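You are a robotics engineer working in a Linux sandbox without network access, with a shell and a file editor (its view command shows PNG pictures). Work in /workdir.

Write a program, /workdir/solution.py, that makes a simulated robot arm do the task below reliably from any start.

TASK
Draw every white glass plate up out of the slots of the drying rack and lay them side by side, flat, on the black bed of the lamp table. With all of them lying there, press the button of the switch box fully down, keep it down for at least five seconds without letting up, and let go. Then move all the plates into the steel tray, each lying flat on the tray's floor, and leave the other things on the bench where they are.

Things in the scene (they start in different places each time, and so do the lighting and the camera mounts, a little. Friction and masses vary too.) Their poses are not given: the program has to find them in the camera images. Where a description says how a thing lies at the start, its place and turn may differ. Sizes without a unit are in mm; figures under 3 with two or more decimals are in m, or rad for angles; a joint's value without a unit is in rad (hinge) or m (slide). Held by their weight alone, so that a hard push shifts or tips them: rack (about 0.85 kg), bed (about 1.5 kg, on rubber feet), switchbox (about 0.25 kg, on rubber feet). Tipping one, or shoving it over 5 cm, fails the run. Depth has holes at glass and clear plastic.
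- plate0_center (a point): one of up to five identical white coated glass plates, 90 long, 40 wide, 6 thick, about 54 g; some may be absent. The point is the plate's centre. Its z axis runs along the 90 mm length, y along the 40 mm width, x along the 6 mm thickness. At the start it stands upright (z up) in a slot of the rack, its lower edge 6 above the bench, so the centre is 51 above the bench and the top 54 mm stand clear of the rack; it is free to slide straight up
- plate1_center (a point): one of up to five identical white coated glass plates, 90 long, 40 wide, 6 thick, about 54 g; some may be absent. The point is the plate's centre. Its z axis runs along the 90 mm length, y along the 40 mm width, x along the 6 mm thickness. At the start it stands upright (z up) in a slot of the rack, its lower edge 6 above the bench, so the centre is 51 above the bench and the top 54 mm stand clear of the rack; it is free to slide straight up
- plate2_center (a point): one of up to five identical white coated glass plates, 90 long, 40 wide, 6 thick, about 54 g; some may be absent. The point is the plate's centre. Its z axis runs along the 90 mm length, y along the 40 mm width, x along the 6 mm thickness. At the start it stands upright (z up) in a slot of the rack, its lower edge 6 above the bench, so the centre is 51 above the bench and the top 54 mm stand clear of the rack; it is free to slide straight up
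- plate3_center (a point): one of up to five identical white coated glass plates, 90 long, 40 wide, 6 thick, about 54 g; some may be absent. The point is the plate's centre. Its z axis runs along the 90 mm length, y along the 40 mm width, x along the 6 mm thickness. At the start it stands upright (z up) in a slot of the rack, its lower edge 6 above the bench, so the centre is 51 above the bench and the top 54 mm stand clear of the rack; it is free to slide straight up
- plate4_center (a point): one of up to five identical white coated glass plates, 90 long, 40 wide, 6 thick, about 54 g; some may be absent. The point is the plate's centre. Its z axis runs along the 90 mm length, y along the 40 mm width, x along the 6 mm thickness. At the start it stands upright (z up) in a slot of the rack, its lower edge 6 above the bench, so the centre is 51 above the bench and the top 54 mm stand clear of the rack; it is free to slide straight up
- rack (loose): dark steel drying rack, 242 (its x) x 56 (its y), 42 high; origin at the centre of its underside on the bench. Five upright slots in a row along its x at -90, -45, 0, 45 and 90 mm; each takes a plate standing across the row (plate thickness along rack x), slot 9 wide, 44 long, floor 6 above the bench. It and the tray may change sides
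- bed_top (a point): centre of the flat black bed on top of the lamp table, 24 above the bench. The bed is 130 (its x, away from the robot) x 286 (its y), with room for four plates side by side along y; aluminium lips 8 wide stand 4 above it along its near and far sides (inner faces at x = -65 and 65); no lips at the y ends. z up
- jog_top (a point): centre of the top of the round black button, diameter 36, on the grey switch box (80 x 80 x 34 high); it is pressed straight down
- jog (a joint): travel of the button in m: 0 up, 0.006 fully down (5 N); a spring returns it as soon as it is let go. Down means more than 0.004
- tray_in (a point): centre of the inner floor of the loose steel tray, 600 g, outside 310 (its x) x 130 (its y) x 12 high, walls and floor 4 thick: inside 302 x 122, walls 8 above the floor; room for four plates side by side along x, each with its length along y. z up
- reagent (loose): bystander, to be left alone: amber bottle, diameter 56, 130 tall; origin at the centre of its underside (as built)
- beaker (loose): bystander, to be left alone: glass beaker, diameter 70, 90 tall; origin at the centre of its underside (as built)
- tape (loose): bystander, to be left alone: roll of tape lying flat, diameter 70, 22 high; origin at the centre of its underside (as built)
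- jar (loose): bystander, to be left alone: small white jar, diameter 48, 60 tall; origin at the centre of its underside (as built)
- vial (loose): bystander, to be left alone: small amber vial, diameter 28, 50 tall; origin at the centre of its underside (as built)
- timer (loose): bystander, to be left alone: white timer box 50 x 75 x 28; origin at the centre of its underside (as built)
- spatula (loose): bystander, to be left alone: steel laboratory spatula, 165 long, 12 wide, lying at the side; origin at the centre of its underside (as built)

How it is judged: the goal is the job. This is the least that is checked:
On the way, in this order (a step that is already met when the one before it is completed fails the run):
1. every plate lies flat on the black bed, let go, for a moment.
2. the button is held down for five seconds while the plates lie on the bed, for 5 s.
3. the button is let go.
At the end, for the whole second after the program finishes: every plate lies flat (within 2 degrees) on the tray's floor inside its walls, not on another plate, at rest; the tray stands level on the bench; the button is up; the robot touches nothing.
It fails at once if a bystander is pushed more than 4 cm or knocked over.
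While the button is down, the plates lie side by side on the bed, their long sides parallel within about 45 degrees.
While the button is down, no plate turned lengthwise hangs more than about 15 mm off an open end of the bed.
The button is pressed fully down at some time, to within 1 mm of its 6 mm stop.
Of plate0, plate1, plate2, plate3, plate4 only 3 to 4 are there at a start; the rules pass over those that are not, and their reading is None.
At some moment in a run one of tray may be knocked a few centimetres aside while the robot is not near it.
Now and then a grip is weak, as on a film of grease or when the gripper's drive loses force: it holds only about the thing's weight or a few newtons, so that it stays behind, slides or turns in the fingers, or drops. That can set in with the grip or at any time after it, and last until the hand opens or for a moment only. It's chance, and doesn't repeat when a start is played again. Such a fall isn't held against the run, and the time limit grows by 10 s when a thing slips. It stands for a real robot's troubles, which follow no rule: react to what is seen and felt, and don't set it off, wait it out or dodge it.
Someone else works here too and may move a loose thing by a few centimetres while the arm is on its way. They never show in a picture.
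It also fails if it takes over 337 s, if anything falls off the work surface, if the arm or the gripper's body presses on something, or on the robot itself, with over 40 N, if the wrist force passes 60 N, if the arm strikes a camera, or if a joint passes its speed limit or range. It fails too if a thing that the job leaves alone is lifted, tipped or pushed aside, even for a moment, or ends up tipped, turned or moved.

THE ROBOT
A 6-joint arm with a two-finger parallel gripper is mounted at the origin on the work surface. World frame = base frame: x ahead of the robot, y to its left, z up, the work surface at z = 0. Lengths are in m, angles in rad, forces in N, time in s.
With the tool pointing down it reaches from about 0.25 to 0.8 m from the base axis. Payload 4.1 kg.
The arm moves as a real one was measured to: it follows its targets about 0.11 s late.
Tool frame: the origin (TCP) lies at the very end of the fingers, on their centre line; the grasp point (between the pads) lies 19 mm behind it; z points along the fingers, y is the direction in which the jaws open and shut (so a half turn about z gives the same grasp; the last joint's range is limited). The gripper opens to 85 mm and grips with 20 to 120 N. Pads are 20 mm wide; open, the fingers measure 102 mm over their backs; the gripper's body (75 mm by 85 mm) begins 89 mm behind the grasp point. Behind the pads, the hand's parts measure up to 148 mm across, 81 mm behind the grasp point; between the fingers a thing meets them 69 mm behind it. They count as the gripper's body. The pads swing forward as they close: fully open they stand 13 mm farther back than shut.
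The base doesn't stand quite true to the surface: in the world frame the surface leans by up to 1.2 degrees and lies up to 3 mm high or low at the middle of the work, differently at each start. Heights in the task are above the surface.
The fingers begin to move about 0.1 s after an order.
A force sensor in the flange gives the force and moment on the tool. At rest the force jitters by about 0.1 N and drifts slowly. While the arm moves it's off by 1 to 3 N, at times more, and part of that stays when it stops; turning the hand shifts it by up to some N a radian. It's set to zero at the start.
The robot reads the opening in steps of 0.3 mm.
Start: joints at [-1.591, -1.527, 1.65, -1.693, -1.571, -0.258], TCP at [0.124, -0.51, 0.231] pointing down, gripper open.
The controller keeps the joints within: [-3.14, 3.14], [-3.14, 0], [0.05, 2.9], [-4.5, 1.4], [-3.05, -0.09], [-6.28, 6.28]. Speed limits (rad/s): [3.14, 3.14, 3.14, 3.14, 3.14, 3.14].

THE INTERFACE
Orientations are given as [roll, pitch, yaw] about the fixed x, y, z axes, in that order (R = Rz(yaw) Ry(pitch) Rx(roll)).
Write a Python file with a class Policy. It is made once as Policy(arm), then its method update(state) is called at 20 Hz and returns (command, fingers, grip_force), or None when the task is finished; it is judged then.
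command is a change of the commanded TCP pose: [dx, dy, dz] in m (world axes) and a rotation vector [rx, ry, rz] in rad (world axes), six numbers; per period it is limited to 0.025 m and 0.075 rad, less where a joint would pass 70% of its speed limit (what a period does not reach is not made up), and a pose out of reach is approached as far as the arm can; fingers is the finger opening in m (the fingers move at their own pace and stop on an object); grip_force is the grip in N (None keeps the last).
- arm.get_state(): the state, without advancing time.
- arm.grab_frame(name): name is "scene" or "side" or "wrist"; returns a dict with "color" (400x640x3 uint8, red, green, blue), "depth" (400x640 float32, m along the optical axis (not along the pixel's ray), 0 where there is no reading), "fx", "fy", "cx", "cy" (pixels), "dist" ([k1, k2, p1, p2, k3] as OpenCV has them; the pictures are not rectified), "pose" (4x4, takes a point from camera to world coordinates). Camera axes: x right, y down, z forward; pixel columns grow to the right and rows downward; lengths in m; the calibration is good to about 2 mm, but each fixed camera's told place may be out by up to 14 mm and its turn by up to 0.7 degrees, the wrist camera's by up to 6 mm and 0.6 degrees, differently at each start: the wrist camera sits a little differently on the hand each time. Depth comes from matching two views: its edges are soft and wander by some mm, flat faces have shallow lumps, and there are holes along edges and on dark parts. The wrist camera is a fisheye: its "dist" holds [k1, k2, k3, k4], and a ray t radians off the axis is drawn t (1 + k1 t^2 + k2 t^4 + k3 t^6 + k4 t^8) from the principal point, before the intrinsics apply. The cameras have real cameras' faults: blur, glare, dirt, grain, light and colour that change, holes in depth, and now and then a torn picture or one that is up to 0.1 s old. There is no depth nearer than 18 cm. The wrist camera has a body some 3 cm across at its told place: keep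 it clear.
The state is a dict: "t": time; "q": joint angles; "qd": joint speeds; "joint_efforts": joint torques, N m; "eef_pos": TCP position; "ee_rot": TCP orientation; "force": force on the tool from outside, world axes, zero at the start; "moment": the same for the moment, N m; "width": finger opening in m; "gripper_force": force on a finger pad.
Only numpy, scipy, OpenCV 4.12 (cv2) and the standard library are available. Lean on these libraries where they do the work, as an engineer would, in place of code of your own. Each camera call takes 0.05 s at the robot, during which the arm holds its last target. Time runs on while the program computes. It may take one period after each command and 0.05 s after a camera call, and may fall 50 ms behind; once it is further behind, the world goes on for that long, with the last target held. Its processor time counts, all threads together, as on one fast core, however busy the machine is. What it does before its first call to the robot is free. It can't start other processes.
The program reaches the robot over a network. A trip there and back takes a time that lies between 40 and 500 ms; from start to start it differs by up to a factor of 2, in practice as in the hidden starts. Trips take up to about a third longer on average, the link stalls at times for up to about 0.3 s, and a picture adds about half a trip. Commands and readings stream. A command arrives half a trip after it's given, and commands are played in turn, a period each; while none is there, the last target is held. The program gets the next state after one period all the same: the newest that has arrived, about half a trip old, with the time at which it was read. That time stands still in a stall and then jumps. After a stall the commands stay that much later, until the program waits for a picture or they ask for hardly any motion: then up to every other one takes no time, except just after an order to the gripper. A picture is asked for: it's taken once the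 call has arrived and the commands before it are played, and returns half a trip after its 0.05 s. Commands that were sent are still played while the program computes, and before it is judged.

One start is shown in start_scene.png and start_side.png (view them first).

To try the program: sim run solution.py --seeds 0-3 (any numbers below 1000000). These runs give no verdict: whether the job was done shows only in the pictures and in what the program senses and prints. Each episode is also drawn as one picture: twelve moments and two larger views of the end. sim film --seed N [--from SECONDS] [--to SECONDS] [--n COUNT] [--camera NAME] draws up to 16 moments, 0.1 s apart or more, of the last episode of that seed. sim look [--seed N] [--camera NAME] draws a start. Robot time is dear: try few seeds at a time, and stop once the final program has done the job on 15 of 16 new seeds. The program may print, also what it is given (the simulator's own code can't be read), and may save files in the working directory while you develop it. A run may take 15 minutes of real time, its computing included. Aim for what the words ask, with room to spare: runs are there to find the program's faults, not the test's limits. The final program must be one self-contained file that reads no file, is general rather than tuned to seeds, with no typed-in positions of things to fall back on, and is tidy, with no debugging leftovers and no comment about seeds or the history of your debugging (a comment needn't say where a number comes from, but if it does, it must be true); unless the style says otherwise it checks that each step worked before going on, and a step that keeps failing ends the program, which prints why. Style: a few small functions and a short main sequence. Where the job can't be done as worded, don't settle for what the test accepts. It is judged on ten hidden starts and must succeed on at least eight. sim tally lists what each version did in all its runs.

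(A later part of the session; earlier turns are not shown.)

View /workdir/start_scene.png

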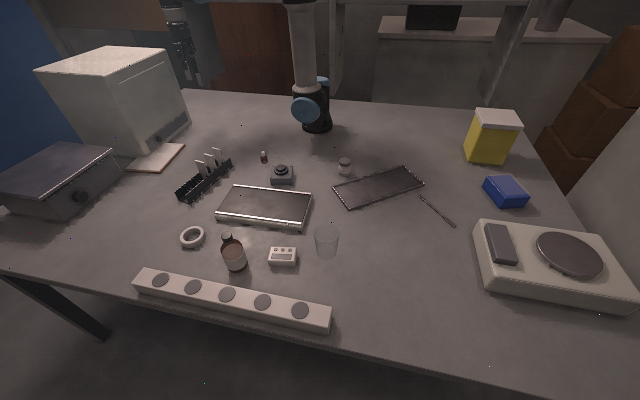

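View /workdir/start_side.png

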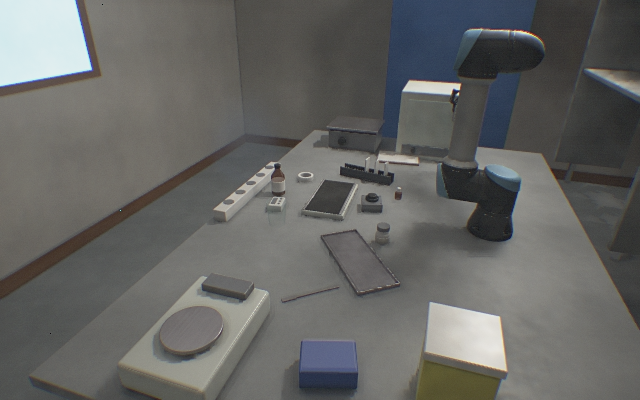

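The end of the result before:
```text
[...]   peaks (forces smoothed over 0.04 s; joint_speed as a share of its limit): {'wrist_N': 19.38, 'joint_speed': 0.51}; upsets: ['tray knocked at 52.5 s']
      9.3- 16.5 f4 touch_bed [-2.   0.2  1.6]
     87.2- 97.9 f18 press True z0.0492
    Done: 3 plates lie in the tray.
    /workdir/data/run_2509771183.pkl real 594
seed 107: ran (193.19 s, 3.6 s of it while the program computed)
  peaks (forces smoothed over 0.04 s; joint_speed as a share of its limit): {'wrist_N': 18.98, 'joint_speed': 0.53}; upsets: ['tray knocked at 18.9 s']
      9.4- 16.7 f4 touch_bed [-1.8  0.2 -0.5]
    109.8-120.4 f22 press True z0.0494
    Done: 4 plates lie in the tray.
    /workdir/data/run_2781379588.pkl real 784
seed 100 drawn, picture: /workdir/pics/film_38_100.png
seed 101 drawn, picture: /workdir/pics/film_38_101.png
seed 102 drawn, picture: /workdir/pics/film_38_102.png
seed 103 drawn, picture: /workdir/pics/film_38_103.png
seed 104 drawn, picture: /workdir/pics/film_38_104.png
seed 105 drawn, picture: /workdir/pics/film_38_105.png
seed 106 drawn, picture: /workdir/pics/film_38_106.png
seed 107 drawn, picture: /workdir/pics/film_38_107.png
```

```bash
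cd /workdir; ls -la pics/film_38_* solution.py; python3 -c "
import cv2
im=cv2.imread('pics/film_38_100.png');print(im.shape)"; sim tally | tail -20; uptime
```

View /workdir/pics/film_38_100.png

```bash
cd /workdir; sed -n 1,480p solution.py
```

```bash
cd /workdir; sed -n 481,1000p solution.py
```

```text
-rw-r--r-- 1 agent agent 1739023 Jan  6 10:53 pics/film_38_100.png
-rw-r--r-- 1 agent agent 1771218 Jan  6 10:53 pics/film_38_101.png
-rw-r--r-- 1 agent agent 1709419 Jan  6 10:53 pics/film_38_102.png
-rw-r--r-- 1 agent agent 1730716 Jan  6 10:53 pics/film_38_103.png
-rw-r--r-- 1 agent agent 1737476 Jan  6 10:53 pics/film_38_104.png
-rw-r--r-- 1 agent agent 1690629 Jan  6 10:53 pics/film_38_105.png
-rw-r--r-- 1 agent agent 1707020 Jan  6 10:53 pics/film_38_106.png
-rw-r--r-- 1 agent agent 1724106 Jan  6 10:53 pics/film_38_107.png
-rw-r--r-- 1 agent agent   46870 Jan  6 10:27 solution.py
(1125, 1200, 3)
version 1, dev/ex1.py: 1 runs, on seeds 1; peak wrist force 1 N, highest fall 0 mm, largest shift of a thing to be left alone 0 mm
version 2, dev/ex2.py: 6 runs, on seeds 5,7-8,14,20-21; peak wrist force 4 N, highest fall 0 mm, largest shift of a thing to be left alone 0 mm
version 3, dev/logged.py: 1 runs, on seeds 5; peak wrist force 14 N, highest fall 0 mm, largest shift of a thing to be left alone 0 mm
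version 4, dev/logged.py: 2 runs, on seeds 5,7; peak wrist force 21 N, highest fall 22 mm, largest shift of a thing to be left alone 0 mm
version 5, dev/logged.py: 4 runs, on seeds 2,7-8,20; peak wrist force 23 N, highest fall 0 mm, largest shift of a thing to be left alone 0 mm
version 6, dev/logged.py: 4 runs, on seeds 8,11-12,16; peak wrist force 19 N, highest fall 85 mm, largest shift of a thing to be left alone 0 mm
version 7, dev/logged.py: 4 runs, on seeds 11-13,15; peak wrist force 22 N, highest fall 88 mm, largest shift of a thing to be left alone 0 mm
version 8, dev/logged.py: 4 runs, on seeds 13,17-19; peak wrist force 19 N, highest fall 0 mm, largest shift of a thing to be left alone 0 mm
version 9, dev/logged.py: 4 runs, on seeds 13,17-19; peak wrist force 22 N, highest fall 32 mm, largest shift of a thing to be left alone 0 mm
version 10, dev/logged.py: 8 runs, on seeds 100-107; peak wrist force 24 N, highest fall 0 mm, largest shift of a thing to be left alone 5 mm
The program as it stands hasn't run.
 10:53:51 up  2:20,  0 users,  load average: 1.86, 2.72, 3.21
```

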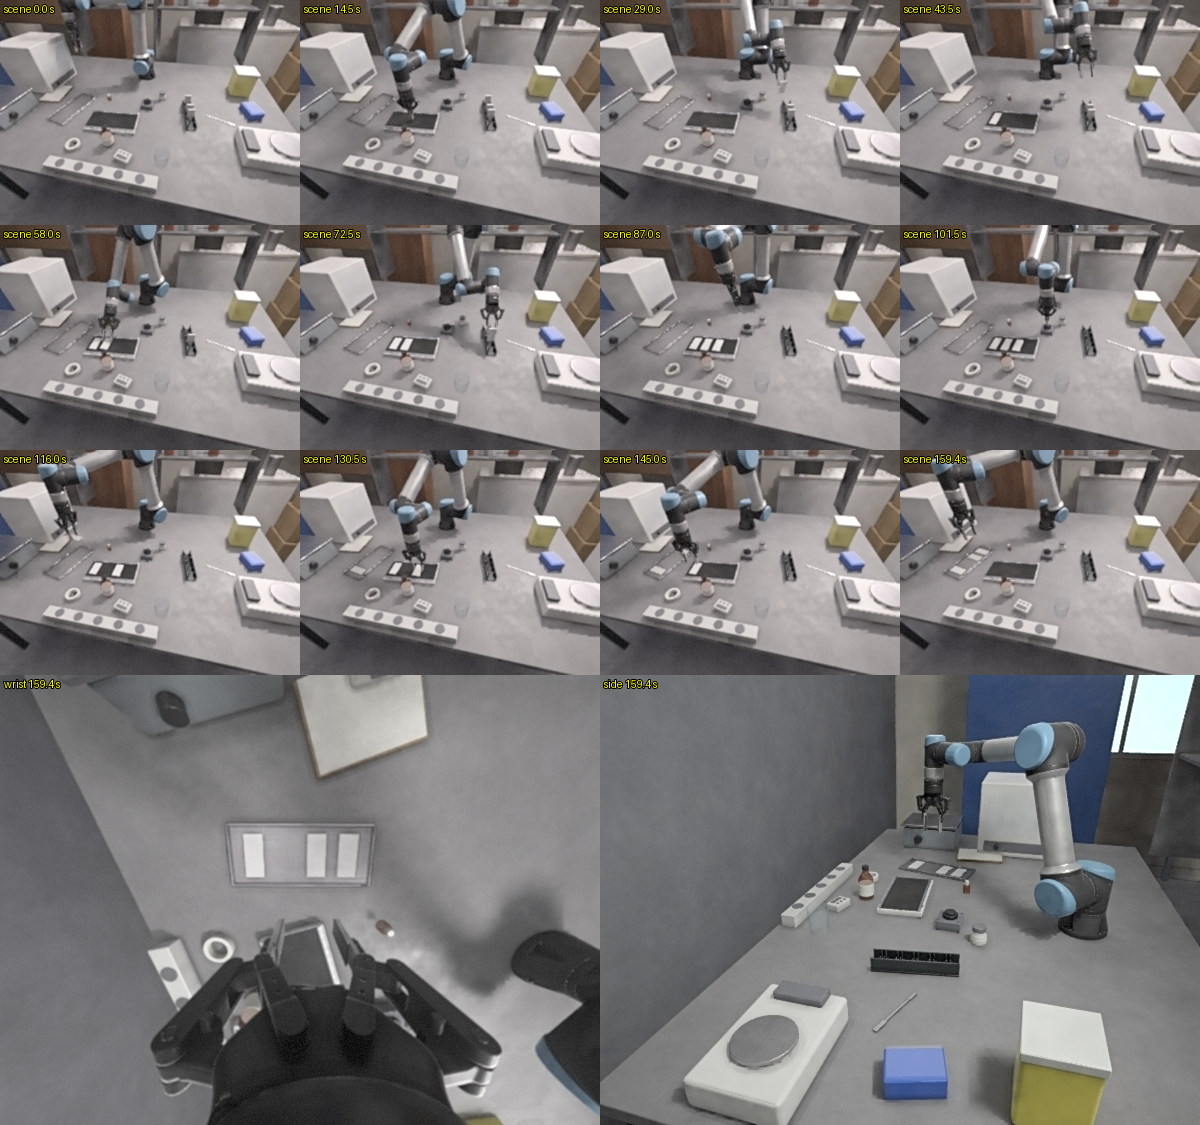

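```text
"""Glass plates: drying rack -> lamp bed, hold the button down, lamp bed -> tray.

Everything is found in the wrist camera's depth pictures. Poses are 4x4 matrices in the
bench frame (z = height above the bench). A plate is always held by its two long edges; one
that stands upright is taken with the hand slanted, so that the opposite slant lays it flat.
Steps that take robot time are generators, which yield one command per period.
"""
from collections import namedtuple
from itertools import product

import cv2
import numpy as np
from scipy.optimize import least_squares
from scipy.signal import fftconvolve
from scipy.spatial.transform import Rotation

cv2.setNumThreads(1)

PERIOD = 0.05
PLATE, THICKNESS, UPRIGHT_CENTRE, FEWEST_PLATES = (0.090, 0.040), 0.006, 0.051, 3
SLOTS = (-0.102, -0.034, 0.034, 0.102)      # places for plates along the bed and the tray
BUTTON_TOP, BUTTON_TRAVEL, BUTTON_SECONDS = 0.056, 0.006, 6.0
WIDE, AROUND, GRIP_FORCE = 0.085, 0.058, 30  # finger openings, and the grip in N
PAD_HALF, PAD_SETBACK = 0.010, 0.0017        # setback: pad ends behind the TCP on a plate
MAX_TILT = np.radians(56)
REACH, CELL = 0.88, 0.003

# size: outline, long side first; band: heights that count as the thing; cut, top: height at
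# which the outline is traced, and that of its upper edge; floor: height of its floor.
Shape = namedtuple("Shape", "size band cut top floor")
SHAPES = {
    "bed": Shape((0.290, 0.160), (0.018, 0.035), 0.011, 0.021, 0.024),
    "tray": Shape((0.314, 0.134), (0.0022, 0.016), 0.0025, 0.010, 0.004),
    "box": Shape((0.080, 0.080), (0.028, 0.060), 0.017, 0.034, None),
    "rack": Shape((0.242, 0.056), (0.020, 0.102), None, 0.042, 0.006),
}
Option = namedtuple("Option", "cost hand detail")    # a hand pose for the planner to choose from


class Failure(Exception):
    """A step cannot be completed; the message says why."""


# ---------------------------------------------------------------- geometry

def pose(x=0.0, y=0.0, z=0.0, roll=0.0, pitch=0.0, yaw=0.0):
    T = np.eye(4)
    T[:3, :3] = Rotation.from_euler("xyz", [roll, pitch, yaw]).as_matrix()
    T[:3, 3] = x, y, z
    return T


def coordinates(T, near_yaw=0.0):
    """x, y, z, roll, pitch, yaw of a hand pose, with a yaw that the last joint can reach."""
    roll, pitch, yaw = Rotation.from_matrix(T[:3, :3]).as_euler("xyz")
    yaw = min((y for y in yaw + 2 * np.pi * np.arange(-1, 2) if abs(y) < 4.3),
              key=lambda y: abs(y - near_yaw))
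    return np.r_[T[:3, 3], roll % (2 * np.pi), pitch, yaw]


def apply(T, points):
    T = T.astype(points.dtype)
    return (points.reshape(-1, 3) @ T[:3, :3].T + T[:3, 3]).reshape(points.shape)


def heading(T):
    return np.arctan2(T[1, 0], T[0, 0])


def gap(A, B):
    return np.linalg.norm(A[:3, 3] - B[:3, 3])


def is_steep(plate):
    return abs(plate[2, 0]) > 0.7


def in_rack(plate):
    return abs(plate[2, 0]) > 0.98 and abs(plate[2, 3] - UPRIGHT_CENTRE) < 0.008


def lattice(*axes):
    return np.array(list(product(*axes)), float)


def outside(points, rect, size):
    """How far points lie outside a rectangle (x, y, yaw); negative inside."""
    x, y = points[..., 0] - rect[0], points[..., 1] - rect[1]
    c, s = np.cos(rect[2]), np.sin(rect[2])
    return np.maximum(abs(c * x + s * y) - size[0] / 2, abs(c * y - s * x) - size[1] / 2)


def kinematics(hand):
    """Joint angles and the centres of elbow, wrist 1 and wrist 2; None if not safely reachable."""
    base, upper, fore, offset, wrist, tool = 0.1625, 0.425, 0.3922, 0.134, 0.0997, 0.308
    axis = hand[:3, 2]
    wrist2 = hand[:3, 3] - tool * axis
    if np.hypot(*wrist2[:2]) < 0.21:
        return None
    q1 = np.arctan2(wrist2[1], wrist2[0]) - np.arcsin(offset / np.hypot(*wrist2[:2]))
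    ahead, left = np.array([np.cos(q1), np.sin(q1), 0]), np.array([-np.sin(q1), np.cos(q1), 0])
    link = np.cross(axis, left)
    link /= np.linalg.norm(link)
    wrist1 = wrist2 - wrist * link - offset * left
    r, z = wrist1 @ ahead, wrist1[2] - base
    q3 = np.arccos(np.clip((r * r + z * z - upper ** 2 - fore ** 2) / (2 * upper * fore), -1, 1))
    if not 0.35 < q3 < 2.72:
        return None
    q2 = -np.arctan2(z, r) - np.arctan2(fore * np.sin(q3), upper + fore * np.cos(q3))
    q4 = -np.arctan2(link[2], link @ ahead) - np.pi / 2 - q2 - q3
    q6 = np.arctan2(-link @ hand[:3, 1], link @ hand[:3, 0])
    elbow = upper * np.cos(q2) * ahead + [0, 0, base - upper * np.sin(q2)]
    return np.array([q1, q2, q3, q4, -np.arccos(axis @ left), q6]), elbow, wrist1, wrist2


# ---------------------------------------------------------------- seeing

class View:
    """One wrist picture as a point per pixel (NaN in holes)."""

    def __init__(self, frame, rays):
        weight = cv2.GaussianBlur((frame["depth"] > 0).astype(np.float32), (0, 0), 1.0)
        depth = cv2.GaussianBlur(frame["depth"], (0, 0), 1.0) / np.maximum(weight, 1e-6)
        depth[weight < 0.3] = 9.0
        sharp = depth - cv2.erode(depth, np.ones((5, 5))) < 0.02 * depth   # not on a soft edge
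        self.solid = cv2.morphologyEx(np.uint8(sharp & (weight >= 0.3)), cv2.MORPH_OPEN, np.ones((3, 3))) > 0
        depth[weight < 0.3] = np.nan
        self.rays, self.local = rays, rays * depth[..., None]
        self.grey = cv2.blur(frame["color"].mean(2), (3, 3))
        self.told = frame["pose"]

    def place(self, bench, mount):
        self.camera = np.linalg.inv(bench) @ self.told @ mount
        self.points = apply(self.camera, self.local)
        return self


def pixel_rays(frame):
    K = np.array([[frame["fx"], 0, frame["cx"]], [0, frame["fy"], frame["cy"]], [0, 0, 1]])
    rows, cols = frame["depth"].shape
    pixels = np.dstack(np.meshgrid(np.arange(cols), np.arange(rows))).astype(float)
    flat = cv2.fisheye.undistortPoints(pixels.reshape(-1, 1, 2), K, np.asarray(frame["dist"]))
    return np.dstack([flat.reshape(rows, cols, 2), np.ones((rows, cols))]).astype(np.float32)


def crossings(points, level):
    """The places between neighbouring pixels at which the image `level` passes zero."""
    found = []
    for a, b in ((np.s_[:-1], np.s_[1:]), (np.s_[:, :-1], np.s_[:, 1:])):
        m = level[a] * level[b] < 0
        share = (level[a][m] / (level[a][m] - level[b][m]))[:, None]
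        found.append(points[a][m] * (1 - share) + points[b][m] * share)
    return np.concatenate(found)


def outline_error(edge, eye, rect, size, top):
    """By how much the rays from eye through edge points miss the silhouette of a slab."""
    ray = eye - edge
    at_top = edge + ray * (top - edge[:, 2:]) / ray[:, 2:]
    return np.minimum(outside(edge, rect, size), outside(at_top, rect, size))


def fit_outline(edge, eye, rect, size, top):
    """Refine a rectangle on edge points; also returns the points that agree with it."""
    edge = edge[abs(outside(edge, rect, size)) < 0.009]
    fit = least_squares(
        lambda r: np.r_[outline_error(edge, eye, r, size, top), (r - rect) * [1, 1, 0.05]],
        rect, loss="cauchy", f_scale=0.0012, x_scale=[1, 1, 20], max_nfev=20)
    return fit.x, edge[abs(fit.fun[:-3]) < 0.0025]


def match_rectangle(xy, votes, size, yaws, cell):
    """The rectangle that best covers the votes for it (+1) and not those against (-1)."""
    low = xy.min(0) - 0.03
    index = ((xy - low) / cell).astype(int)
    shape = index.max(0) + int(0.03 / cell)
    index = np.ravel_multi_index(index.T, shape)
    grid = np.bincount(index, votes, shape.prod()) / np.bincount(index, None, shape.prod()).clip(1)
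    grid = grid.reshape(shape).astype(np.float32)
    n = int((np.hypot(*size) / 2 + 0.012) / cell)
    offsets = np.moveaxis(np.mgrid[-n:n + 1, -n:n + 1], 0, -1) * cell
    best = -np.inf, None
    for yaw in yaws:
        d = outside(offsets, (0, 0, yaw), size)
        body, ring = d < 0, (d >= 0) & (d < 0.012)
        kernel = (body / body.sum() - 0.5 * ring / ring.sum()).astype(np.float32)
        score = fftconvolve(grid, kernel, "same")
        if score.max() > best[0]:
            at = np.unravel_index(score.argmax(), shape)
            best = score.max(), np.r_[low + (np.array(at) + 0.5) * cell, yaw]
    return best


def find_fixture(name, points, near=None):
    """Rough (x, y, yaw) of a fixture, anywhere in reach or close to `near`; None if not seen."""
    shape = SHAPES[name]
    if near is None:
        keep, yaws = np.hypot(*points[:, :2].T) < REACH, np.arange(0, np.pi, 0.07)
    else:
        keep, yaws = outside(points, near, shape.size) < 0.08, near[2] + np.arange(-6, 7) * 0.06
    points = points[keep & (points[:, 2] > -0.01)]
    if len(points) < 500:
        return None
    height = points[:, 2]
    votes = np.where((height < 0.0022) | (height > shape.band[1]), -1.0, height > shape.band[0])
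    score, rect = match_rectangle(points[:, :2], votes, shape.size, yaws, 0.005)
    return rect if score > 0.4 else None


def track_fixture(name, rect, view, points):
    """A fixture's (x, y, yaw) in a new view, or the former one if too little of it shows."""
    shape, eye = SHAPES[name], view.camera[:3, 3]
    bare = points[abs(points[:, 2]) < 0.0022]
    over = bare + (eye - bare) * [shape.top / eye[2], shape.top / eye[2], 0]    # rays that pass its top
    found = find_fixture(name, np.r_[points, over], rect)
    if found is None or shape.cut is None:
        return rect if found is None else found
    edge = crossings(view.points, view.points[..., 2] - shape.cut)
    return fit_outline(edge, eye, found, shape.size, shape.top)[0]


def fit_plane(points, start, tolerances):
    """Frame (z = normal) of the plane through points[start], refitted to all points close to it."""
    for tolerance in tolerances:
        centre = points[start].mean(0)
        axes = np.linalg.eigh(np.cov(points[start].T))[1]
        start = abs((points - centre) @ axes[:, 0]) < tolerance
        if start.sum() < 10:
            break
    T = np.eye(4)
    T[:3] = np.c_[axes[:, 2], np.cross(axes[:, 0], axes[:, 2]), axes[:, 0], centre]
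    return T


def facing(T, eye):
    """The frame T, turned over if need be so that its z axis is on the side of eye."""
    return T if (eye - T[:3, 3]) @ T[:3, 2] > 0 else T @ pose(roll=np.pi)


def bench_under(view):
    """Pose of the bench as this one view has it."""
    P = view.points[::4, ::4].reshape(-1, 3)
    P = P[(abs(P[:, 2]) < 0.025) & (np.hypot(*P[:, :2].T) < REACH)]
    plane = fit_plane(P, abs(P[:, 2] - np.median(P[:, 2])) < 0.01, (0.004, 0.003, 0.002, 0.002))
    normal = facing(plane, view.camera[:3, 3])[:3, 2]
    return pose(0, 0, plane[:3, 3] @ normal / normal[2], -normal[1], normal[0])


def bench_offset(view, spot, tray):
    """How high the bare bench reads around spot."""
    P = view.points[::2, ::2].reshape(-1, 3)
    P = P[(abs(P[:, 2]) < 0.006) & (np.hypot(*(P[:, :2] - spot).T) < 0.22)]
    P = P[outside(P, tray, SHAPES["tray"].size) > 0.01]
    return float(np.median(P[:, 2])) if len(P) > 500 else 0.0


def calibrate(views, rects):
    """The bench's pose and the wrist camera's mount error that make all the views agree."""
    names, ground, edges = ("bed", "box"), [], []
    for i, view in enumerate(views):
        P = view.points
        bare = (abs(P[..., 2]) < 0.003) & (np.hypot(P[..., 0], P[..., 1]) < REACH)
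        bare &= outside(P, rects["tray"], SHAPES["tray"].size) > 0.01
        ground.append(view.local[bare][::bare.sum() // 400].astype(float))
        for k, name in enumerate(names):
            edge = crossings(view.local, P[..., 2] - SHAPES[name].cut)
            close = abs(outside(apply(view.camera, edge), rects[name], SHAPES[name].size)) < 0.012
            edges.append((i, k, SHAPES[name], edge[close][::2].astype(float)))

    def residuals(x):
        to_bench, mount = np.linalg.inv(pose(0, 0, *x[6:9])), pose(*x[:6])
        cameras = [to_bench @ view.told @ mount for view in views]
        parts = [apply(camera, g)[:, 2] for camera, g in zip(cameras, ground)]
        parts += [outline_error(apply(cameras[i], edge), cameras[i][:3, 3], x[9 + 3 * k:12 + 3 * k],
                                shape.size, shape.top) for i, k, shape, edge in edges]
        return np.concatenate(parts + [x[:6] * [0.3, 0.3, 3, 0.1, 0.1, 0.1]])

    x = np.r_[np.zeros(9), rects["bed"], rects["box"]]
    for loss in ("soft_l1", "cauchy"):
        x = least_squares(residuals, x, loss=loss, f_scale=0.001, x_scale="jac", max_nfev=15).x
    return pose(0, 0, *x[6:9]), pose(*x[:6])


def fit_plate(rays, eye, level, patch):
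    """The pose of a plate in the frame of its face, or None if the outline is not a plate's.

    rays and eye are in that frame, level is each pixel's height over it, and patch marks the
    pixels of the face.
    """
    hits = eye - rays * (eye[2] + THICKNESS / 2) / np.minimum(rays[..., 2:], -0.05)
    close = np.hypot(hits[..., 0], hits[..., 1]) < 0.09
    votes = np.select([level < -0.003, patch], [-1.0, 1.0], 0.0)[close]
    rect = match_rectangle(hits[close][:, :2], votes, PLATE, np.arange(0, np.pi, 0.157), CELL)[1]
    edge = crossings(hits, np.nan_to_num(level, nan=-THICKNESS) + THICKNESS / 2)
    rect, edge = fit_outline(edge, eye, rect, PLATE, 0.0)
    plate = pose(rect[0], rect[1], -THICKNESS / 2, yaw=rect[2])
    d = outside(hits[close], rect, PLATE)
    inner, ring = votes[d < -0.004], abs(level[close][(d > 0.005) & (d < 0.010)]) < 0.0035
    if len(inner) < 100 or np.mean(inner < 0) > 0.03:
        return None
    along, across = apply(np.linalg.inv(plate), edge)[:, :2].T
    sides = [0.004 * len(np.unique(along[sign * across > 0.016] // 0.004)) for sign in (-1, 1)]
    ends = [0.004 * len(np.unique(across[sign * along > 0.041] // 0.004)) for sign in (-1, 1)]
    alone = min(sides) > 0.018 and max(ends) > 0.018 and inner.mean() > 0.25 and ring.mean() < 0.3
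    against_another = max(sides) > 0.06 and min(ends) > 0.026 and inner.mean() > 0.8 and ring.mean() < 0.5
    return plate if alone or against_another else None


def find_plates(view, rects, centre, radius):
    """Plates in any pose within radius of centre: light, flat patches with a plate's outline."""
    P, eye = view.points, view.camera[:3, 3]
    near = np.hypot(P[..., 0] - centre[0], P[..., 1] - centre[1]) < radius
    height = P[..., 2]
    bench_grey = np.median(view.grey[abs(height) < 0.003])
    todo = near & (height > 0.0035) & (height < 0.25) & (view.grey > 0.3 * bench_grey)
    for name in ("bed", "tray", "rack"):
        shape = SHAPES[name]
        todo &= (outside(P, rects[name], shape.size) > 0.003) | (height > shape.floor + 0.0035)
    plates = []
    for _ in range(20):
        room = cv2.distanceTransform(np.uint8(todo), cv2.DIST_L2, 3) * np.nan_to_num(view.local[..., 2])
        row, col = np.unravel_index(room.argmax(), room.shape)
        if room[row, col] < 1.8:    # pixels times metres: about 6 mm
            break
        window = np.s_[max(row - 120, 0):row + 120, max(col - 120, 0):col + 120]
        Q, free = P[window], todo[window]
        distance = np.linalg.norm(Q - P[row, col], axis=2)
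        seed = done = free & (distance < 0.012)
        if seed.sum() > 20:
            around = distance < 0.04
            face = facing(fit_plane(Q[around], seed[around], (0.002, 0.0015, 0.001, 0.001)), eye)
            Q = apply(np.linalg.inv(face), Q)
            labels = cv2.connectedComponents(np.uint8(free & (abs(Q[..., 2]) < 0.0045)))[1]
            done = patch = np.isin(labels, labels[seed & (labels > 0)])
            plate = None
            if face[2, 2] < 0.8 or np.median(view.grey[window][seed]) > 0.85 * bench_grey:
                rays = view.rays[window] @ view.camera[:3, :3].T @ face[:3, :3]
                plate = fit_plate(rays, apply(np.linalg.inv(face), eye), Q[..., 2], patch & (Q[..., 2] < 0.003))
            if plate is not None:
                done = patch & (outside(Q, (*plate[:2, 3], heading(plate)), PLATE) < 0.004)
                plate = face @ plate
                if abs(plate[2, 1]) < 0.85 and all(gap(plate, other) > 0.005 for other in plates):
                    plates.append(plate)
        free[done | seed] = False
    return plates


def straighten(plate):
    """Rid a plate's pose of noise if it stands in the rack or lies flat."""
    upright = in_rack(plate)
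    if not upright and abs(plate[2, 2]) < np.cos(0.06):
        return plate
    axis = plate[:3, 0 if upright else 2]
    axis = axis * np.sign(axis[2])
    plate = plate.copy()
    plate[:3, :3] = Rotation.align_vectors([0, 0, 1], axis)[0].as_matrix() @ plate[:3, :3]
    if upright:     # keep its upper part, which was seen best, where it is
        plate[:3, 3] = *(plate[:2, 3] + 0.025 * axis[:2]), UPRIGHT_CENTRE
    return plate


class HeightMap:
    """What stands on the bench, as last seen; NaN where nothing was ever seen."""
    LOW, SHAPE, TALL = np.array([-0.1, -0.8]), (400, 534), 0.115
    XY = LOW + CELL * (np.moveaxis(np.indices(SHAPE), 0, -1) + 0.5)
    BASE = np.linalg.norm(XY, axis=2) < 0.22    # where the robot sees itself

    def __init__(self, seen=None):
        self.seen = np.full(self.SHAPE, np.nan, np.float32) if seen is None else seen
        self.fine = np.nan_to_num(self.seen)
        # A blank patch is taken for a beaker, a large one for tall equipment, and a bottle's
        # glass shoulders are filled in around its cap.
        blank = np.uint8(np.isnan(self.seen) & ~self.BASE)
        disc = cv2.getStructuringElement(cv2.MORPH_ELLIPSE, (13, 13))
        unseen = np.maximum(0.095 * cv2.morphologyEx(blank, cv2.MORPH_OPEN, disc),
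                            0.35 * cv2.morphologyEx(blank, cv2.MORPH_OPEN, np.ones((41, 41))))
        tall = np.where(self.fine > self.TALL, self.fine, unseen).astype(np.float32)
        self.coarse = cv2.dilate(np.maximum(self.fine, cv2.dilate(tall, disc)), np.ones((5, 5)))

    def cells(self, points):
        index = ((points[..., :2] - self.LOW) / CELL).astype(int).clip(0, np.array(self.SHAPE) - 1)
        return index[..., 0], index[..., 1]

    def updated(self, points):
        points = points[(points[:, 2] < 0.25) & ~self.BASE[self.cells(points)]]
        fresh = np.full(self.SHAPE, np.nan, np.float32)
        np.fmax.at(fresh, self.cells(points), points[:, 2].clip(0).astype(np.float32))
        wall = (self.fine > self.TALL) & (fresh > 0.06)     # often only its lower part is in view
        return HeightMap(np.where(np.isnan(fresh) | wall, np.fmax(self.seen, fresh), fresh))

    def filled(self, rect, size, height):
        """With the blanks in a rectangle set to height."""
        blank = np.isnan(self.seen) & (outside(self.XY, rect, size) < 0.01)
        return HeightMap(np.where(blank, np.float32(height), self.seen))

    def without(self, plate):
        """With a plate taken away, and the blur around it."""
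        ends = apply(plate, lattice((-0.045, 0.045), (-0.02, 0.02), (-0.003, 0.003)))
        centre, size, angle = cv2.minAreaRect(ends[:, :2].astype(np.float32))
        blur = 0.012 if is_steep(plate) else 0.004
        under = outside(self.XY, (*centre, np.radians(angle)), size) < blur
        return HeightMap(np.where(under, np.fmin(self.seen, np.float32(ends[:, 2].min())), self.seen))

    def clearance(self, points, fine=False):
        return (points[:, 2] - (self.fine if fine else self.coarse)[self.cells(points)]).min()


# ---------------------------------------------------------------- planning

# Sample points of the hand in the tool frame. FINGERS includes the space between their upper
# parts, where the next plate in the rack would be pinched along with the first.
CAMERA = np.array([0.079, -0.010, -0.189])
FINGERS = np.concatenate([
    lattice(np.linspace(-0.01, 0.01, 5), np.outer((-1, 1), (0.029, 0.033, 0.037)).ravel(),
            (-0.002, -0.012, -0.024, -0.036)),
    lattice((-0.02, 0, 0.02), (-0.01, 0, 0.01), np.arange(-0.04, -0.09, -0.004))])
BODY = np.concatenate([
    lattice((-0.018, 0, 0.018), (-0.06, -0.045, 0.045, 0.06), (-0.055, -0.07)),
    lattice((-0.018, 0, 0.018), np.linspace(-0.074, 0.074, 11), (-0.09, -0.11)),
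    lattice(np.linspace(-0.038, 0.038, 6), np.linspace(-0.043, 0.043, 7), np.arange(-0.108, -0.28, -0.02)),
    CAMERA + lattice(*[(-0.016, 0, 0.016)] * 3)])
# World-aligned: the underside of a joint's housing, and the room that a held plate may swing in.
HOUSING = np.array([[r * np.cos(a), r * np.sin(a), -np.sqrt(0.065 ** 2 - r * r)]
                    for r in (0.02, 0.04, 0.06) for a in np.arange(0, 2 * np.pi, 0.45)])
SWING = lattice(np.linspace(-0.05, 0.05, 8), np.linspace(-0.05, 0.05, 8), (-0.078,))


def arm_clearance(hand, heights):
    """Height of hand and arm over what stands below; -1 if the arm can't take this pose."""
    arm = kinematics(hand)
    if arm is None or -hand[2, 2] < np.cos(MAX_TILT):
        return -1.0
    _, elbow, wrist1, wrist2 = arm
    links = np.r_[np.linspace(elbow, wrist1, 12), np.linspace(wrist1, wrist2, 4)]
    if np.linalg.norm(links[:-2] - apply(hand, CAMERA), axis=1).min() < 0.085:
        return -1.0
    housings = (links[8:, None] + HOUSING).reshape(-1, 3)
    return heights.clearance(np.r_[apply(hand, BODY), housings])


def hover(hand):
    """Where the hand waits before going to `hand`, with the spot in the camera's view."""
    camera_on_top = hand[2, 0] > 0.3
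    return hand @ pose(0 if camera_on_top else -0.025, 0, -0.08)


def choose(options, heights, current, doubt=0.003):
    """The cheapest of the Options that is reachable and clear, with its full cost; or None.

    doubt is how far the height map may seem to reach into the fingers.
    """
    best = None
    for option in sorted(options, key=lambda option: option.cost):
        hand = option.hand
        cost = option.cost + 0.15 * Rotation.from_matrix(hand[:3, :3].T @ current[:3, :3]).magnitude()
        fingers = heights.clearance(apply(hand, FINGERS), fine=True)
        if fingers < -doubt or best and cost > best.cost:
            continue
        body = min(arm_clearance(hand, heights), arm_clearance(hover(hand), heights))
        cramped = kinematics(pose(z=0.06) @ hover(hand)) is None
        cost += 100 * max(0, 0.02 - body) + 500 * max(0, -0.0015 - fingers) + 2 * cramped
        if body > 0.002 and (not best or cost < best.cost):
            best = option._replace(cost=cost)
    return best


def grasps(plate):
    """Options for taking a plate by its long edges; detail is the plate."""
    steep = is_steep(plate)
    for over, turn, slant, along, spin in product(
            (0, np.pi), (0, np.pi), (45, 40, 50) if steep else (0, 20, 40),
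            (0.015, 0.026) if steep else (0, 0.015, 0.03), (0, np.pi)):
        a = np.radians(slant)
        proud = 0.001 if steep else -0.001      # pad corner beyond the plate's far face
        tip = pose(along - PAD_HALF * np.cos(a) * (slant > 0), 0,
                   PAD_HALF * np.sin(a) - THICKNESS / 2 - proud, np.pi, a)
        hand = plate @ pose(roll=over, yaw=turn) @ tip @ pose(z=PAD_SETBACK, yaw=spin)
        if -hand[2, 2] > np.cos(MAX_TILT):
            camera_on_top = hand[2, 0] > 0.3
            yield Option(abs(slant - 45 * steep) / 20 + 0.8 * camera_on_top + 60 * along, hand, plate)
```

```text


def placements(slot, held):
    """Options for laying the plate at `held` in the hand on slot; detail is the way down.

    If the plate has turned too far in the fingers, its low end is set down first and the hand
    follows an arc about that end, which turns the plate back.
    """
    grip = np.linalg.inv(held)[0, 3]
    for back, over, turn in product(np.arange(-6, 7) * 0.2, (0, np.pi), (0, np.pi)):
        stages = [held @ pose(grip) @ pose(pitch=a) @ pose(-grip)
                  for a in np.linspace(0, back, round(abs(back) / 0.2) + 1)]
        hand = slot @ pose(roll=over, yaw=turn) @ np.linalg.inv(stages[-1])
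        if -hand[2, 2] < np.cos(MAX_TILT):
            continue
        lowest = hand[2, 3] - PAD_HALF * abs(hand[2, 0]) - PAD_SETBACK * hand[2, 2]
        hand[2, 3] += max(0, slot[2, 3] - THICKNESS / 2 - lowest)
        end = np.array([-np.sign((hand @ held)[2, 0]) * PLATE[0] / 2, 0, 0])
        way = [pose(*apply(hand @ stages[-1], end) - apply(hand @ stage, end)) @ hand for stage in stages]
        yield Option(25 * abs(back), hand, way)


def drags(plate, heights):
    """Hand poses from which to which a fingertip can drag a hemmed-in plate to where it can be grasped."""
    underside = apply(plate, lattice(np.linspace(-0.04, 0.04, 17), np.linspace(-0.015, 0.015, 7), (-0.003,)))
    for distance, angle in product((0.02, 0.035, 0.055), heading(plate) + np.arange(8) * np.pi / 4):
        shift = distance * np.array([np.cos(angle), np.sin(angle), 0])
        free = all(heights.clearance(underside + u * shift, fine=True) > -0.003 for u in (0.3, 0.6, 1, 1.15))
        if not free or not choose(grasps(pose(*shift) @ plate), heights, plate):
            continue
        for turn in np.arange(4) * np.pi / 2:
            start = pose(*plate[:3, 3] + [0, 0, THICKNESS / 2], np.pi, 0, heading(plate) + turn)
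            if min(arm_clearance(T, heights) for T in (start, pose(*shift) @ start, hover(start))) > 0.004:
                yield start, pose(*shift) @ start


def route(start, hand, heights, carrying):
    """Waypoints up, across and down, no higher than it takes to clear everything on the way."""
    def clear(c):
        T = pose(*c)
        below = c[:3] + SWING if carrying else apply(T, FINGERS)
        return min(arm_clearance(T, heights), heights.clearance(below)) > 0.012

    end = coordinates(hand, start[5])
    for upright, floor in product((False, True), np.arange(min(start[2], end[2]), 0.37, 0.02)):
        a, b = start.copy(), end.copy()
        a[2], b[2] = max(a[2], floor), max(b[2], floor)
        across = [a] + [np.r_[c[:3], np.pi, 0, c[5]] for c in (a, b) if upright] + [b]
        if all(clear(c) for p, q in zip(across, across[1:]) for c in np.linspace(p, q, 16)):
            return [pose(*c) for c in across + [end]]
    raise Failure("there is no clear way to the next pose")


def viewpoint(target, yaw, tilt, distance):
    """Hand pose that shows target in the part of the picture which the fingers leave free."""
    return pose(*target, np.pi, tilt, yaw) @ pose(*-(CAMERA + [0, 0, distance]))


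def viewpoints(name, rect):
    """Options for seeing a whole fixture: the rack from either end, the others from above."""
    x, y, yaw = rect
    if name == "rack":
        return [Option(abs(aside), viewpoint((x, y, 0.07), yaw + turn + aside, 0.65, 0.35), None)
                for turn, aside in product((0, np.pi), (0, -0.5, 0.5))]
    return [Option(10 * abs(aside), viewpoint((x, y, 0.02), yaw + turn, 0, 0.36) @ pose(y=aside), None)
            for turn, aside in product((-np.pi / 2, np.pi / 2), (0, -0.09, 0.09))]


def slots(name, rect):
    z = SHAPES[name].floor + THICKNESS / 2
    return [pose(rect[0], rect[1], z, yaw=rect[2]) @ pose(x, yaw=np.pi / 2) for x in SLOTS]


def in_place(plate, slot):
    """Whether a plate lies flat, near enough to slot to leave finger room beside it."""
    T = np.linalg.inv(slot) @ plate
    return (abs(T[2, 2]) > np.cos(0.045) and abs(T[1, 0]) < 0.14
            and all(abs(T[:3, 3]) < [0.017, 0.009, 0.003]))


# ---------------------------------------------------------------- moving

class Robot:
    def __init__(self, arm):
        self.arm, self.state = arm, arm.get_state()
        self.bench, self.mount, self.rays = np.eye(4), np.eye(4), None
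        self.target = coordinates(pose(*self.state["eef_pos"], *self.state["ee_rot"]))  # world frame
        self.opening = WIDE

    @property
    def hand(self):
        return np.linalg.inv(self.bench) @ pose(*self.target)

    @property
    def measured(self):
        return np.linalg.inv(self.bench) @ pose(*self.state["eef_pos"], *self.state["ee_rot"])

    def step(self, target):
        turn = Rotation.from_euler("xyz", target[3:]) * Rotation.from_euler("xyz", self.target[3:]).inv()
        command = np.r_[target[:3] - self.target[:3], turn.as_rotvec()]
        self.target = target
        return command, self.opening, GRIP_FORCE

    def wait(self, seconds, until=lambda: False):
        for _ in range(round(seconds / PERIOD)):
            yield self.step(self.target)
            if until():
                return True
        return False

    def settle(self):
        yield from self.wait(2.0, lambda: gap(self.hand, self.measured) < 0.0006
                             and abs(self.state["qd"]).max() < 0.01)

    def move(self, hand, speed=0.3, until=lambda: False):
        """Straight move, slow enough for every joint; speed is the mean in m/s."""
        start = self.target
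        change = coordinates(self.bench @ hand, start[5]) - start
        arms = [kinematics(pose(*start + u * change)) for u in np.linspace(0, 1, 11)]
        rates = [10 * abs((b[0] - a[0] + np.pi) % (2 * np.pi) - np.pi).max() if a and b else 3.0
                 for a, b in zip(arms, arms[1:])]
        length = np.linalg.norm(change[:3])
        seconds = max(length / speed, 1.5 * np.sqrt(length), 1.5 * max(rates) / 1.9,
                      1.5 * np.linalg.norm(change[3:]) / 1.35)
        for u in np.linspace(0, 1, int(seconds / PERIOD) + 3)[1:]:
            yield self.step(start + change * u * u * (3 - 2 * u))
            if until():
                return

    def force(self):
        """Mean force on the resting hand."""
        yield from self.settle()
        readings = []
        for _ in range(3):
            yield self.step(self.target)
            readings.append(self.state["force"])
        return np.mean(readings, 0)

    def feel(self, hand, lead, limit):
        """Creep towards a pose; stops and returns True on meeting a force of limit.

        The target never runs more than lead ahead of the reported position, which bounds the
        force however late the readings come.
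        """
        rest = yield from self.force()
        start = self.target
        change = coordinates(self.bench @ hand, start[5]) - start
        length = np.linalg.norm(change[:3])
        direction, sent = change[:3] / length, 0.0
        for _ in range(int(length / lead * 20) + 40):
            reached = (self.state["eef_pos"] - start[:3]) @ direction
            if (rest - self.state["force"]) @ direction > limit:
                yield self.step(start + change * reached / length)
                return True
            if reached > length - 0.0003:
                return False
            sent = max(sent, min(sent + lead / 5, reached + lead, length))
            yield self.step(start + change * sent / length)
        return True

    def fingers(self, opening):
        """Open or close, and wait until the fingers have stopped."""
        self.opening, widths = opening, {}

        def stopped():
            widths[self.state["t"]] = self.state["width"]
            seen = list(widths.values())
            return abs(seen[-1] - opening) < 0.002 or (
                len(seen) > 4 and np.ptp(seen[-4:]) < 0.0004 and abs(seen[-1] - seen[0]) > 0.003)
        yield from self.wait(2.5, stopped)

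    def holds_plate(self):
        return -0.009 < self.state["width"] - PLATE[1] < 0.003

    def look(self):
        yield from self.wait(0.35)
        frame = self.arm.grab_frame("wrist")
        yield self.step(self.target)
        if self.rays is None:
            self.rays = pixel_rays(frame)
        return View(frame, self.rays).place(self.bench, self.mount)


# ---------------------------------------------------------------- the job

class Policy:
    def __init__(self, arm):
        self.robot, self.heights = Robot(arm), HeightMap()
        self.rects, self.at_start, self.count = {}, None, FEWEST_PLATES
        self.job = self.main()

    def update(self, state):
        self.robot.state = state
        try:
            return next(self.job, None)
        except Failure as failure:
            print(f"Stopped at {state['t']:.0f} s: {failure}")
            return None

    def main(self):
        yield from self.survey()
        yield from self.touch_bed()
        yield from self.move_plates("rack", "bed")
        yield from self.hold_button()
        yield from self.move_plates("bed", "tray")
        print(f"Done: {self.count} plates lie in the tray.")

    def survey(self):
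        """Look over the bench, find the fixtures, and calibrate the camera on them."""
        robot, views = self.robot, []
        for y, yaw in ((-0.15, -1.5), (-0.2, 0), (0.2, 0), (0.12, 1.5)):
            yield from robot.move(viewpoint((0.52, y, 0), yaw, 0, 0.54))
            view = yield from robot.look()
            views.append(view.place(bench_under(view), robot.mount))
        points = np.concatenate([view.points[view.solid] for view in views])
        for name in SHAPES:
            self.rects[name] = find_fixture(name, points)
            if self.rects[name] is None:
                raise Failure(f"the {name} is not to be seen")
            points[outside(points, self.rects[name], SHAPES[name].size) < 0.005, 2] = 0
        robot.bench, robot.mount = calibrate(views, self.rects)
        for view in views:
            self.heights = self.heights.updated(view.place(robot.bench, robot.mount).points[view.solid])
        for name, shape in SHAPES.items():
            height = shape.floor if name == "tray" else shape.top
            self.heights = self.heights.filled(self.rects[name], shape.size, height)
        self.at_start = self.heights

    def touch_bed(self):
        """The pictures leave the camera's height on the hand open; one touch settles it."""
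        robot, top = self.robot, SHAPES["bed"].floor
        robot.opening = 0.0
        yield from self.go_to_best(viewpoints("bed", self.rects["bed"]), "see the bed")
        up = (yield from self.observe("bed")).camera[2, :3]     # in the camera's axes
        above = pose(*self.rects["bed"][:2], top + 0.011, np.pi, 0, heading(robot.hand))
        yield from robot.move(above, 0.15)
        touched = yield from robot.feel(pose(z=-0.022) @ above, 0.0016, 3.0)
        error = robot.hand[2, 3] - top + 0.0003     # the pads give a little
        yield from robot.move(pose(z=0.02) @ above)
        if not touched or abs(error) > 0.01:
            raise Failure("the bed was not felt where it was seen")
        robot.bench = robot.bench @ pose(z=error)
        robot.mount = pose(*error * up) @ robot.mount

    def travel(self, hand):
        robot = self.robot
        start = coordinates(robot.hand, robot.target[5])
        for waypoint in route(start, hand, self.heights, robot.holds_plate()):
            if not np.allclose(waypoint, robot.hand, atol=1e-5):
                yield from robot.move(waypoint)

    def observe(self, name=None):
        """Take a picture; bring the bench's level, the height map and a fixture's place up to date."""
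        robot = self.robot
        view = yield from robot.look()
        robot.bench = robot.bench @ pose(z=bench_offset(view, robot.hand[:2, 3], self.rects["tray"]))
        points = view.place(robot.bench, robot.mount).points[view.solid]
        own = np.linalg.norm(points - robot.hand[:3, 3], axis=1) < (0.08 if robot.holds_plate() else 0.055)
        far = np.linalg.norm(points - view.camera[:3, 3], axis=1) > 0.55
        self.heights = self.heights.updated(points[~own & ~far])
        if name:
            self.rects[name] = track_fixture(name, self.rects[name], view, points[~own])
        return view

    def go_to_best(self, options, purpose):
        option = choose(options, self.heights, self.robot.hand)
        if option is None:
            raise Failure(f"the arm can't get into place to {purpose}")
        yield from self.travel(option.hand)

    def plates(self, view, centre, radius):
        """The plates in view, without the one in the hand and what only looks like one."""
        def real(plate):
            x, y, z = plate[:3, 3]
            bystander = (abs(self.at_start.clearance(plate[None, :3, 3], fine=True) + THICKNESS / 2) < 0.004
                         and abs(plate[2, 2]) > 0.95 and z > 0.012
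                         and outside(plate[:3, 3], self.rects["bed"], SHAPES["bed"].size) > 0)
            floor = max(SHAPES[name].floor * (outside(plate[:3, 3], self.rects[name], SHAPES[name].size) < 0)
                        for name in ("bed", "tray"))
            sunk = z < floor or z < abs(plate[2, :2]) @ PLATE / 2 - 0.005
            return not bystander and not sunk and np.hypot(x, y) < REACH and gap(plate, self.robot.hand) > 0.06
        return list(filter(real, find_plates(view, self.rects, centre, radius)))

    def inspect(self, name, expected):
        """The plates on and beside a fixture; looks from other sides while some are missing."""
        plates, tried = [], []
        for _ in range(3):
            fresh = [option for option in viewpoints(name, self.rects[name])
                     if all(gap(option.hand, hand) > 0.05 for hand in tried)]
            option = choose(fresh, self.heights, self.robot.hand)
            if option is None:
                break
            tried.append(option.hand)
            yield from self.travel(option.hand)
            view = yield from self.observe(name)
            seen = self.plates(view, self.rects[name], 0.2)
            plates = seen + [old for old in plates if all(gap(old, new) > 0.038 for new in seen)]
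            if len(plates) >= expected:
                break
        if not tried:
            raise Failure(f"the arm can't get a view of the {name}")
        return plates

    def search(self, wanted):
        """Look around the bench for plates that were dropped."""
        spots = [(0.42, -0.3), (0.42, 0), (0.42, 0.3), (0.64, 0.25), (0.66, 0), (0.64, -0.25)]
        while spots:
            spot = min(spots, key=lambda spot: np.hypot(*(spot - self.robot.hand[:2, 3])))
            spots.remove(spot)
            yield from self.travel(viewpoint((*spot, 0), 0, 0, 0.42))
            view = yield from self.observe()
            plates = list(filter(wanted, self.plates(view, spot, 0.28)))
            if plates:
                return plates
        raise Failure("a plate is missing")

    def move_plates(self, source, goal):
        """Move plates until every one is seen lying in its place on goal."""
        def astray(plate):
            return not any(in_place(plate, slot) for slot in slots(goal, self.rects[goal]))

        there, used = [], set()
        for _ in range(12):
            placed = sum(not astray(plate) for plate in there)
            todo = misplaced = [plate for plate in there if placed < self.count and astray(plate)
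                                and outside(plate[:3, 3], self.rects[goal], SHAPES[goal].size) < 0.02]
            if not misplaced and (placed < self.count or source == "rack"):
                todo = list(filter(astray, (yield from self.inspect(source, int(placed < self.count)))))
                self.count = max(self.count, placed + sum(map(in_rack, todo)))
            if placed >= self.count:
                return
            grasp = yield from self.pick(todo or (yield from self.search(astray)), astray)
            if grasp:
                others = [plate for plate in there if gap(plate, grasp.detail) > 0.005]
                placed += yield from self.lay(grasp, goal, others, used)
            if grasp or misplaced:
                there = yield from self.inspect(goal, placed)
        raise Failure(f"the plates keep failing to get onto the {goal}")

    def aim(self, plates, wanted):
        """Hover over the easiest plate and see it from there; returns the grasp, or False."""
        robot = self.robot
        for looks in range(4):
            options = [choose(grasps(straighten(plate)), self.heights.without(plate), robot.hand)
                       for plate in plates]
            grasp = min(filter(None, options), key=lambda option: option.cost, default=None)
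            if grasp is None:
                yield from self.drag_clear(plates)
                return self.setback("no plate had room for the fingers")
            wait = hover(grasp.hand)
            if looks and gap(wait, robot.hand) < 0.015 and wait[:3, 0] @ robot.hand[:3, 0] > 0.98:
                return grasp
            yield from self.travel(wait)
            view = yield from self.observe()
            plates = self.plates(view, grasp.detail[:3, 3], 0.11)
            plates = [plate for plate in plates if gap(plate, grasp.detail) < (0.06 if wanted(plate) else 0.008)]
            if not plates:
                break
            plates = [min(plates, key=lambda plate: gap(plate, grasp.detail))]
        return self.setback("the plate was not seen again from close by")

    def drag_clear(self, plates):
        """Press on a plate that lies too close to something, and draw it away."""
        robot = self.robot
        for plate in (plate for plate in plates if abs(plate[2, 2]) > 0.9):
            for start, end in drags(straighten(plate), self.heights.without(plate)):
                robot.opening = 0.0
                yield from self.travel(pose(z=0.07) @ start)
                yield from robot.move(pose(z=0.006) @ start, 0.1)
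                if (yield from robot.feel(pose(z=-0.005) @ start, 0.0012, 3.0)):
                    depth = pose(z=robot.hand[2, 3] - start[2, 3] - 0.0003)
                    yield from robot.move(depth @ start)
                    yield from robot.move(depth @ end, 0.025)
                yield from robot.move(pose(z=0.07) @ robot.hand, 0.1)
                self.heights = self.heights.without(plate)
                return

    def pick(self, plates, wanted):
        """Lift one of the plates; returns the grasp, or False if the hand came up empty."""
        robot = self.robot
        robot.opening = AROUND
        grasp = yield from self.aim(plates, wanted)
        if not grasp:
            return False
        yield from robot.move(grasp.hand @ pose(z=-0.010), 0.12)
        blocked = yield from robot.feel(grasp.hand, 0.003, 6.0)
        if not blocked:
            yield from robot.fingers(0.0)
        if not robot.holds_plate():
            yield from robot.fingers(AROUND)
            yield from robot.move(hover(grasp.hand), 0.12)
            if blocked:
                yield from self.drag_clear([grasp.detail])
            return self.setback("the fingers did not close on the plate's edges")
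        yield from robot.move(pose(z=0.085) @ grasp.hand, 0.08)
        yield from robot.settle()
        if not robot.holds_plate():
            return self.setback("the plate slipped while it was lifted")
        self.heights = self.heights.without(grasp.detail)
        return grasp

    def plan_laying(self, held, goal, origin, others, used):
        """Index of the best slot, filling from the far end, and the hand's way down onto it."""
        plans = []
        for i, slot in enumerate(slots(goal, self.rects[goal])):
            option = choose(placements(slot, held), self.heights, self.robot.hand, doubt=0.008)
            if option:
                taken = any(gap(slot, plate) < 0.05 for plate in others)
                plans.append((taken, i in used, len(option.detail), -gap(slot, origin), i, option.detail))
        if not plans:
            raise Failure(f"there is no room for the hand on the {goal}")
        return min(plans)[-2:]

    def lay(self, grasp, goal, others, used):
        """Carry the held plate over a free slot, see how it sits in the hand, and set it down."""
        robot = self.robot
        held = np.linalg.inv(grasp.hand) @ grasp.detail
        for looks in range(4):
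            slot, way = self.plan_laying(held, goal, grasp.detail, others, used)
            wait = hover(way[0])
            if looks and gap(wait, robot.hand) < 0.07 and wait[:3, 0] @ robot.hand[:3, 0] > 0.9:
                break
            before = self.rects[goal]
            yield from self.travel(wait)
            view = yield from self.observe(goal)
            if not robot.holds_plate():
                return self.setback("the plate was dropped on the way")
            for plate in find_plates(view, self.rects, robot.hand[:3, 3], 0.09):
                if gap(plate, robot.hand) < 0.055:
                    held = np.linalg.inv(robot.hand) @ plate
            if any(abs(self.rects[goal] - before) > [0.006, 0.006, 0.06]):
                others = yield from self.inspect(goal, len(others))
        else:
            yield from self.travel(wait)
        if not (yield from self.set_down(way)):
            return self.setback(f"the plate was dropped over the {goal}")
        used.add(slot)
        return True

    def set_down(self, way):
        """Lower the plate until it rests and let go; returns False if it was lost before."""
        robot = self.robot
        yield from robot.move(pose(z=0.011) @ way[0], 0.1, until=lambda: not robot.holds_plate())
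        still_held = robot.holds_plate()
        if still_held:
            for hand in way[:-1]:
                if (yield from robot.feel(hand, 0.0025, 14.0)):
                    break
            else:
                yield from robot.feel(pose(z=-0.005) @ way[-1], 0.0018, 2.5 if len(way) == 1 else 10.0)
            yield from robot.fingers(AROUND)
        yield from robot.move(robot.hand @ pose(z=-0.05), 0.1)
        return still_held

    def hold_button(self):
        robot = self.robot
        robot.opening = 0.0
        for _ in range(3):
            target = (*self.rects["box"][:2], BUTTON_TOP)
            views = [Option(0, viewpoint(target, yaw, 0, 0.26), None) for yaw in np.arange(4) * np.pi / 2]
            yield from self.go_to_best(views, "see the button")
            yield from self.observe("box")
            above = pose(*self.rects["box"][:2], BUTTON_TOP + 0.004, np.pi, 0, heading(robot.hand))
            yield from robot.move(pose(z=0.02) @ above, 0.12)
            yield from robot.move(above, 0.1)
            held = yield from self.press(pose(z=-0.015) @ above)
            yield from robot.move(pose(z=0.03) @ above, 0.05)
            if held:
                return
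            self.setback("the button was not held against its stop")
        raise Failure("the button can't be held down")

    def press(self, below):
        """Push until the button meets its stop; returns whether the force then lasted throughout."""
        robot = self.robot
        rest = yield from robot.force()
        stopped = yield from robot.feel(below, 0.0012, 9.0)
        if not stopped or abs(BUTTON_TOP - BUTTON_TRAVEL - robot.hand[2, 3]) > 0.0035:
            return False
        yield from robot.move(pose(z=-0.0004) @ robot.hand)     # keeps about twice the spring's force on it
        yield from robot.wait(0.8)
        return not (yield from robot.wait(BUTTON_SECONDS, lambda: (robot.state["force"] - rest)[2] < 5))

    def setback(self, what):
        print(f"At {self.robot.state['t']:.0f} s {what}; trying again.")
        return False
```

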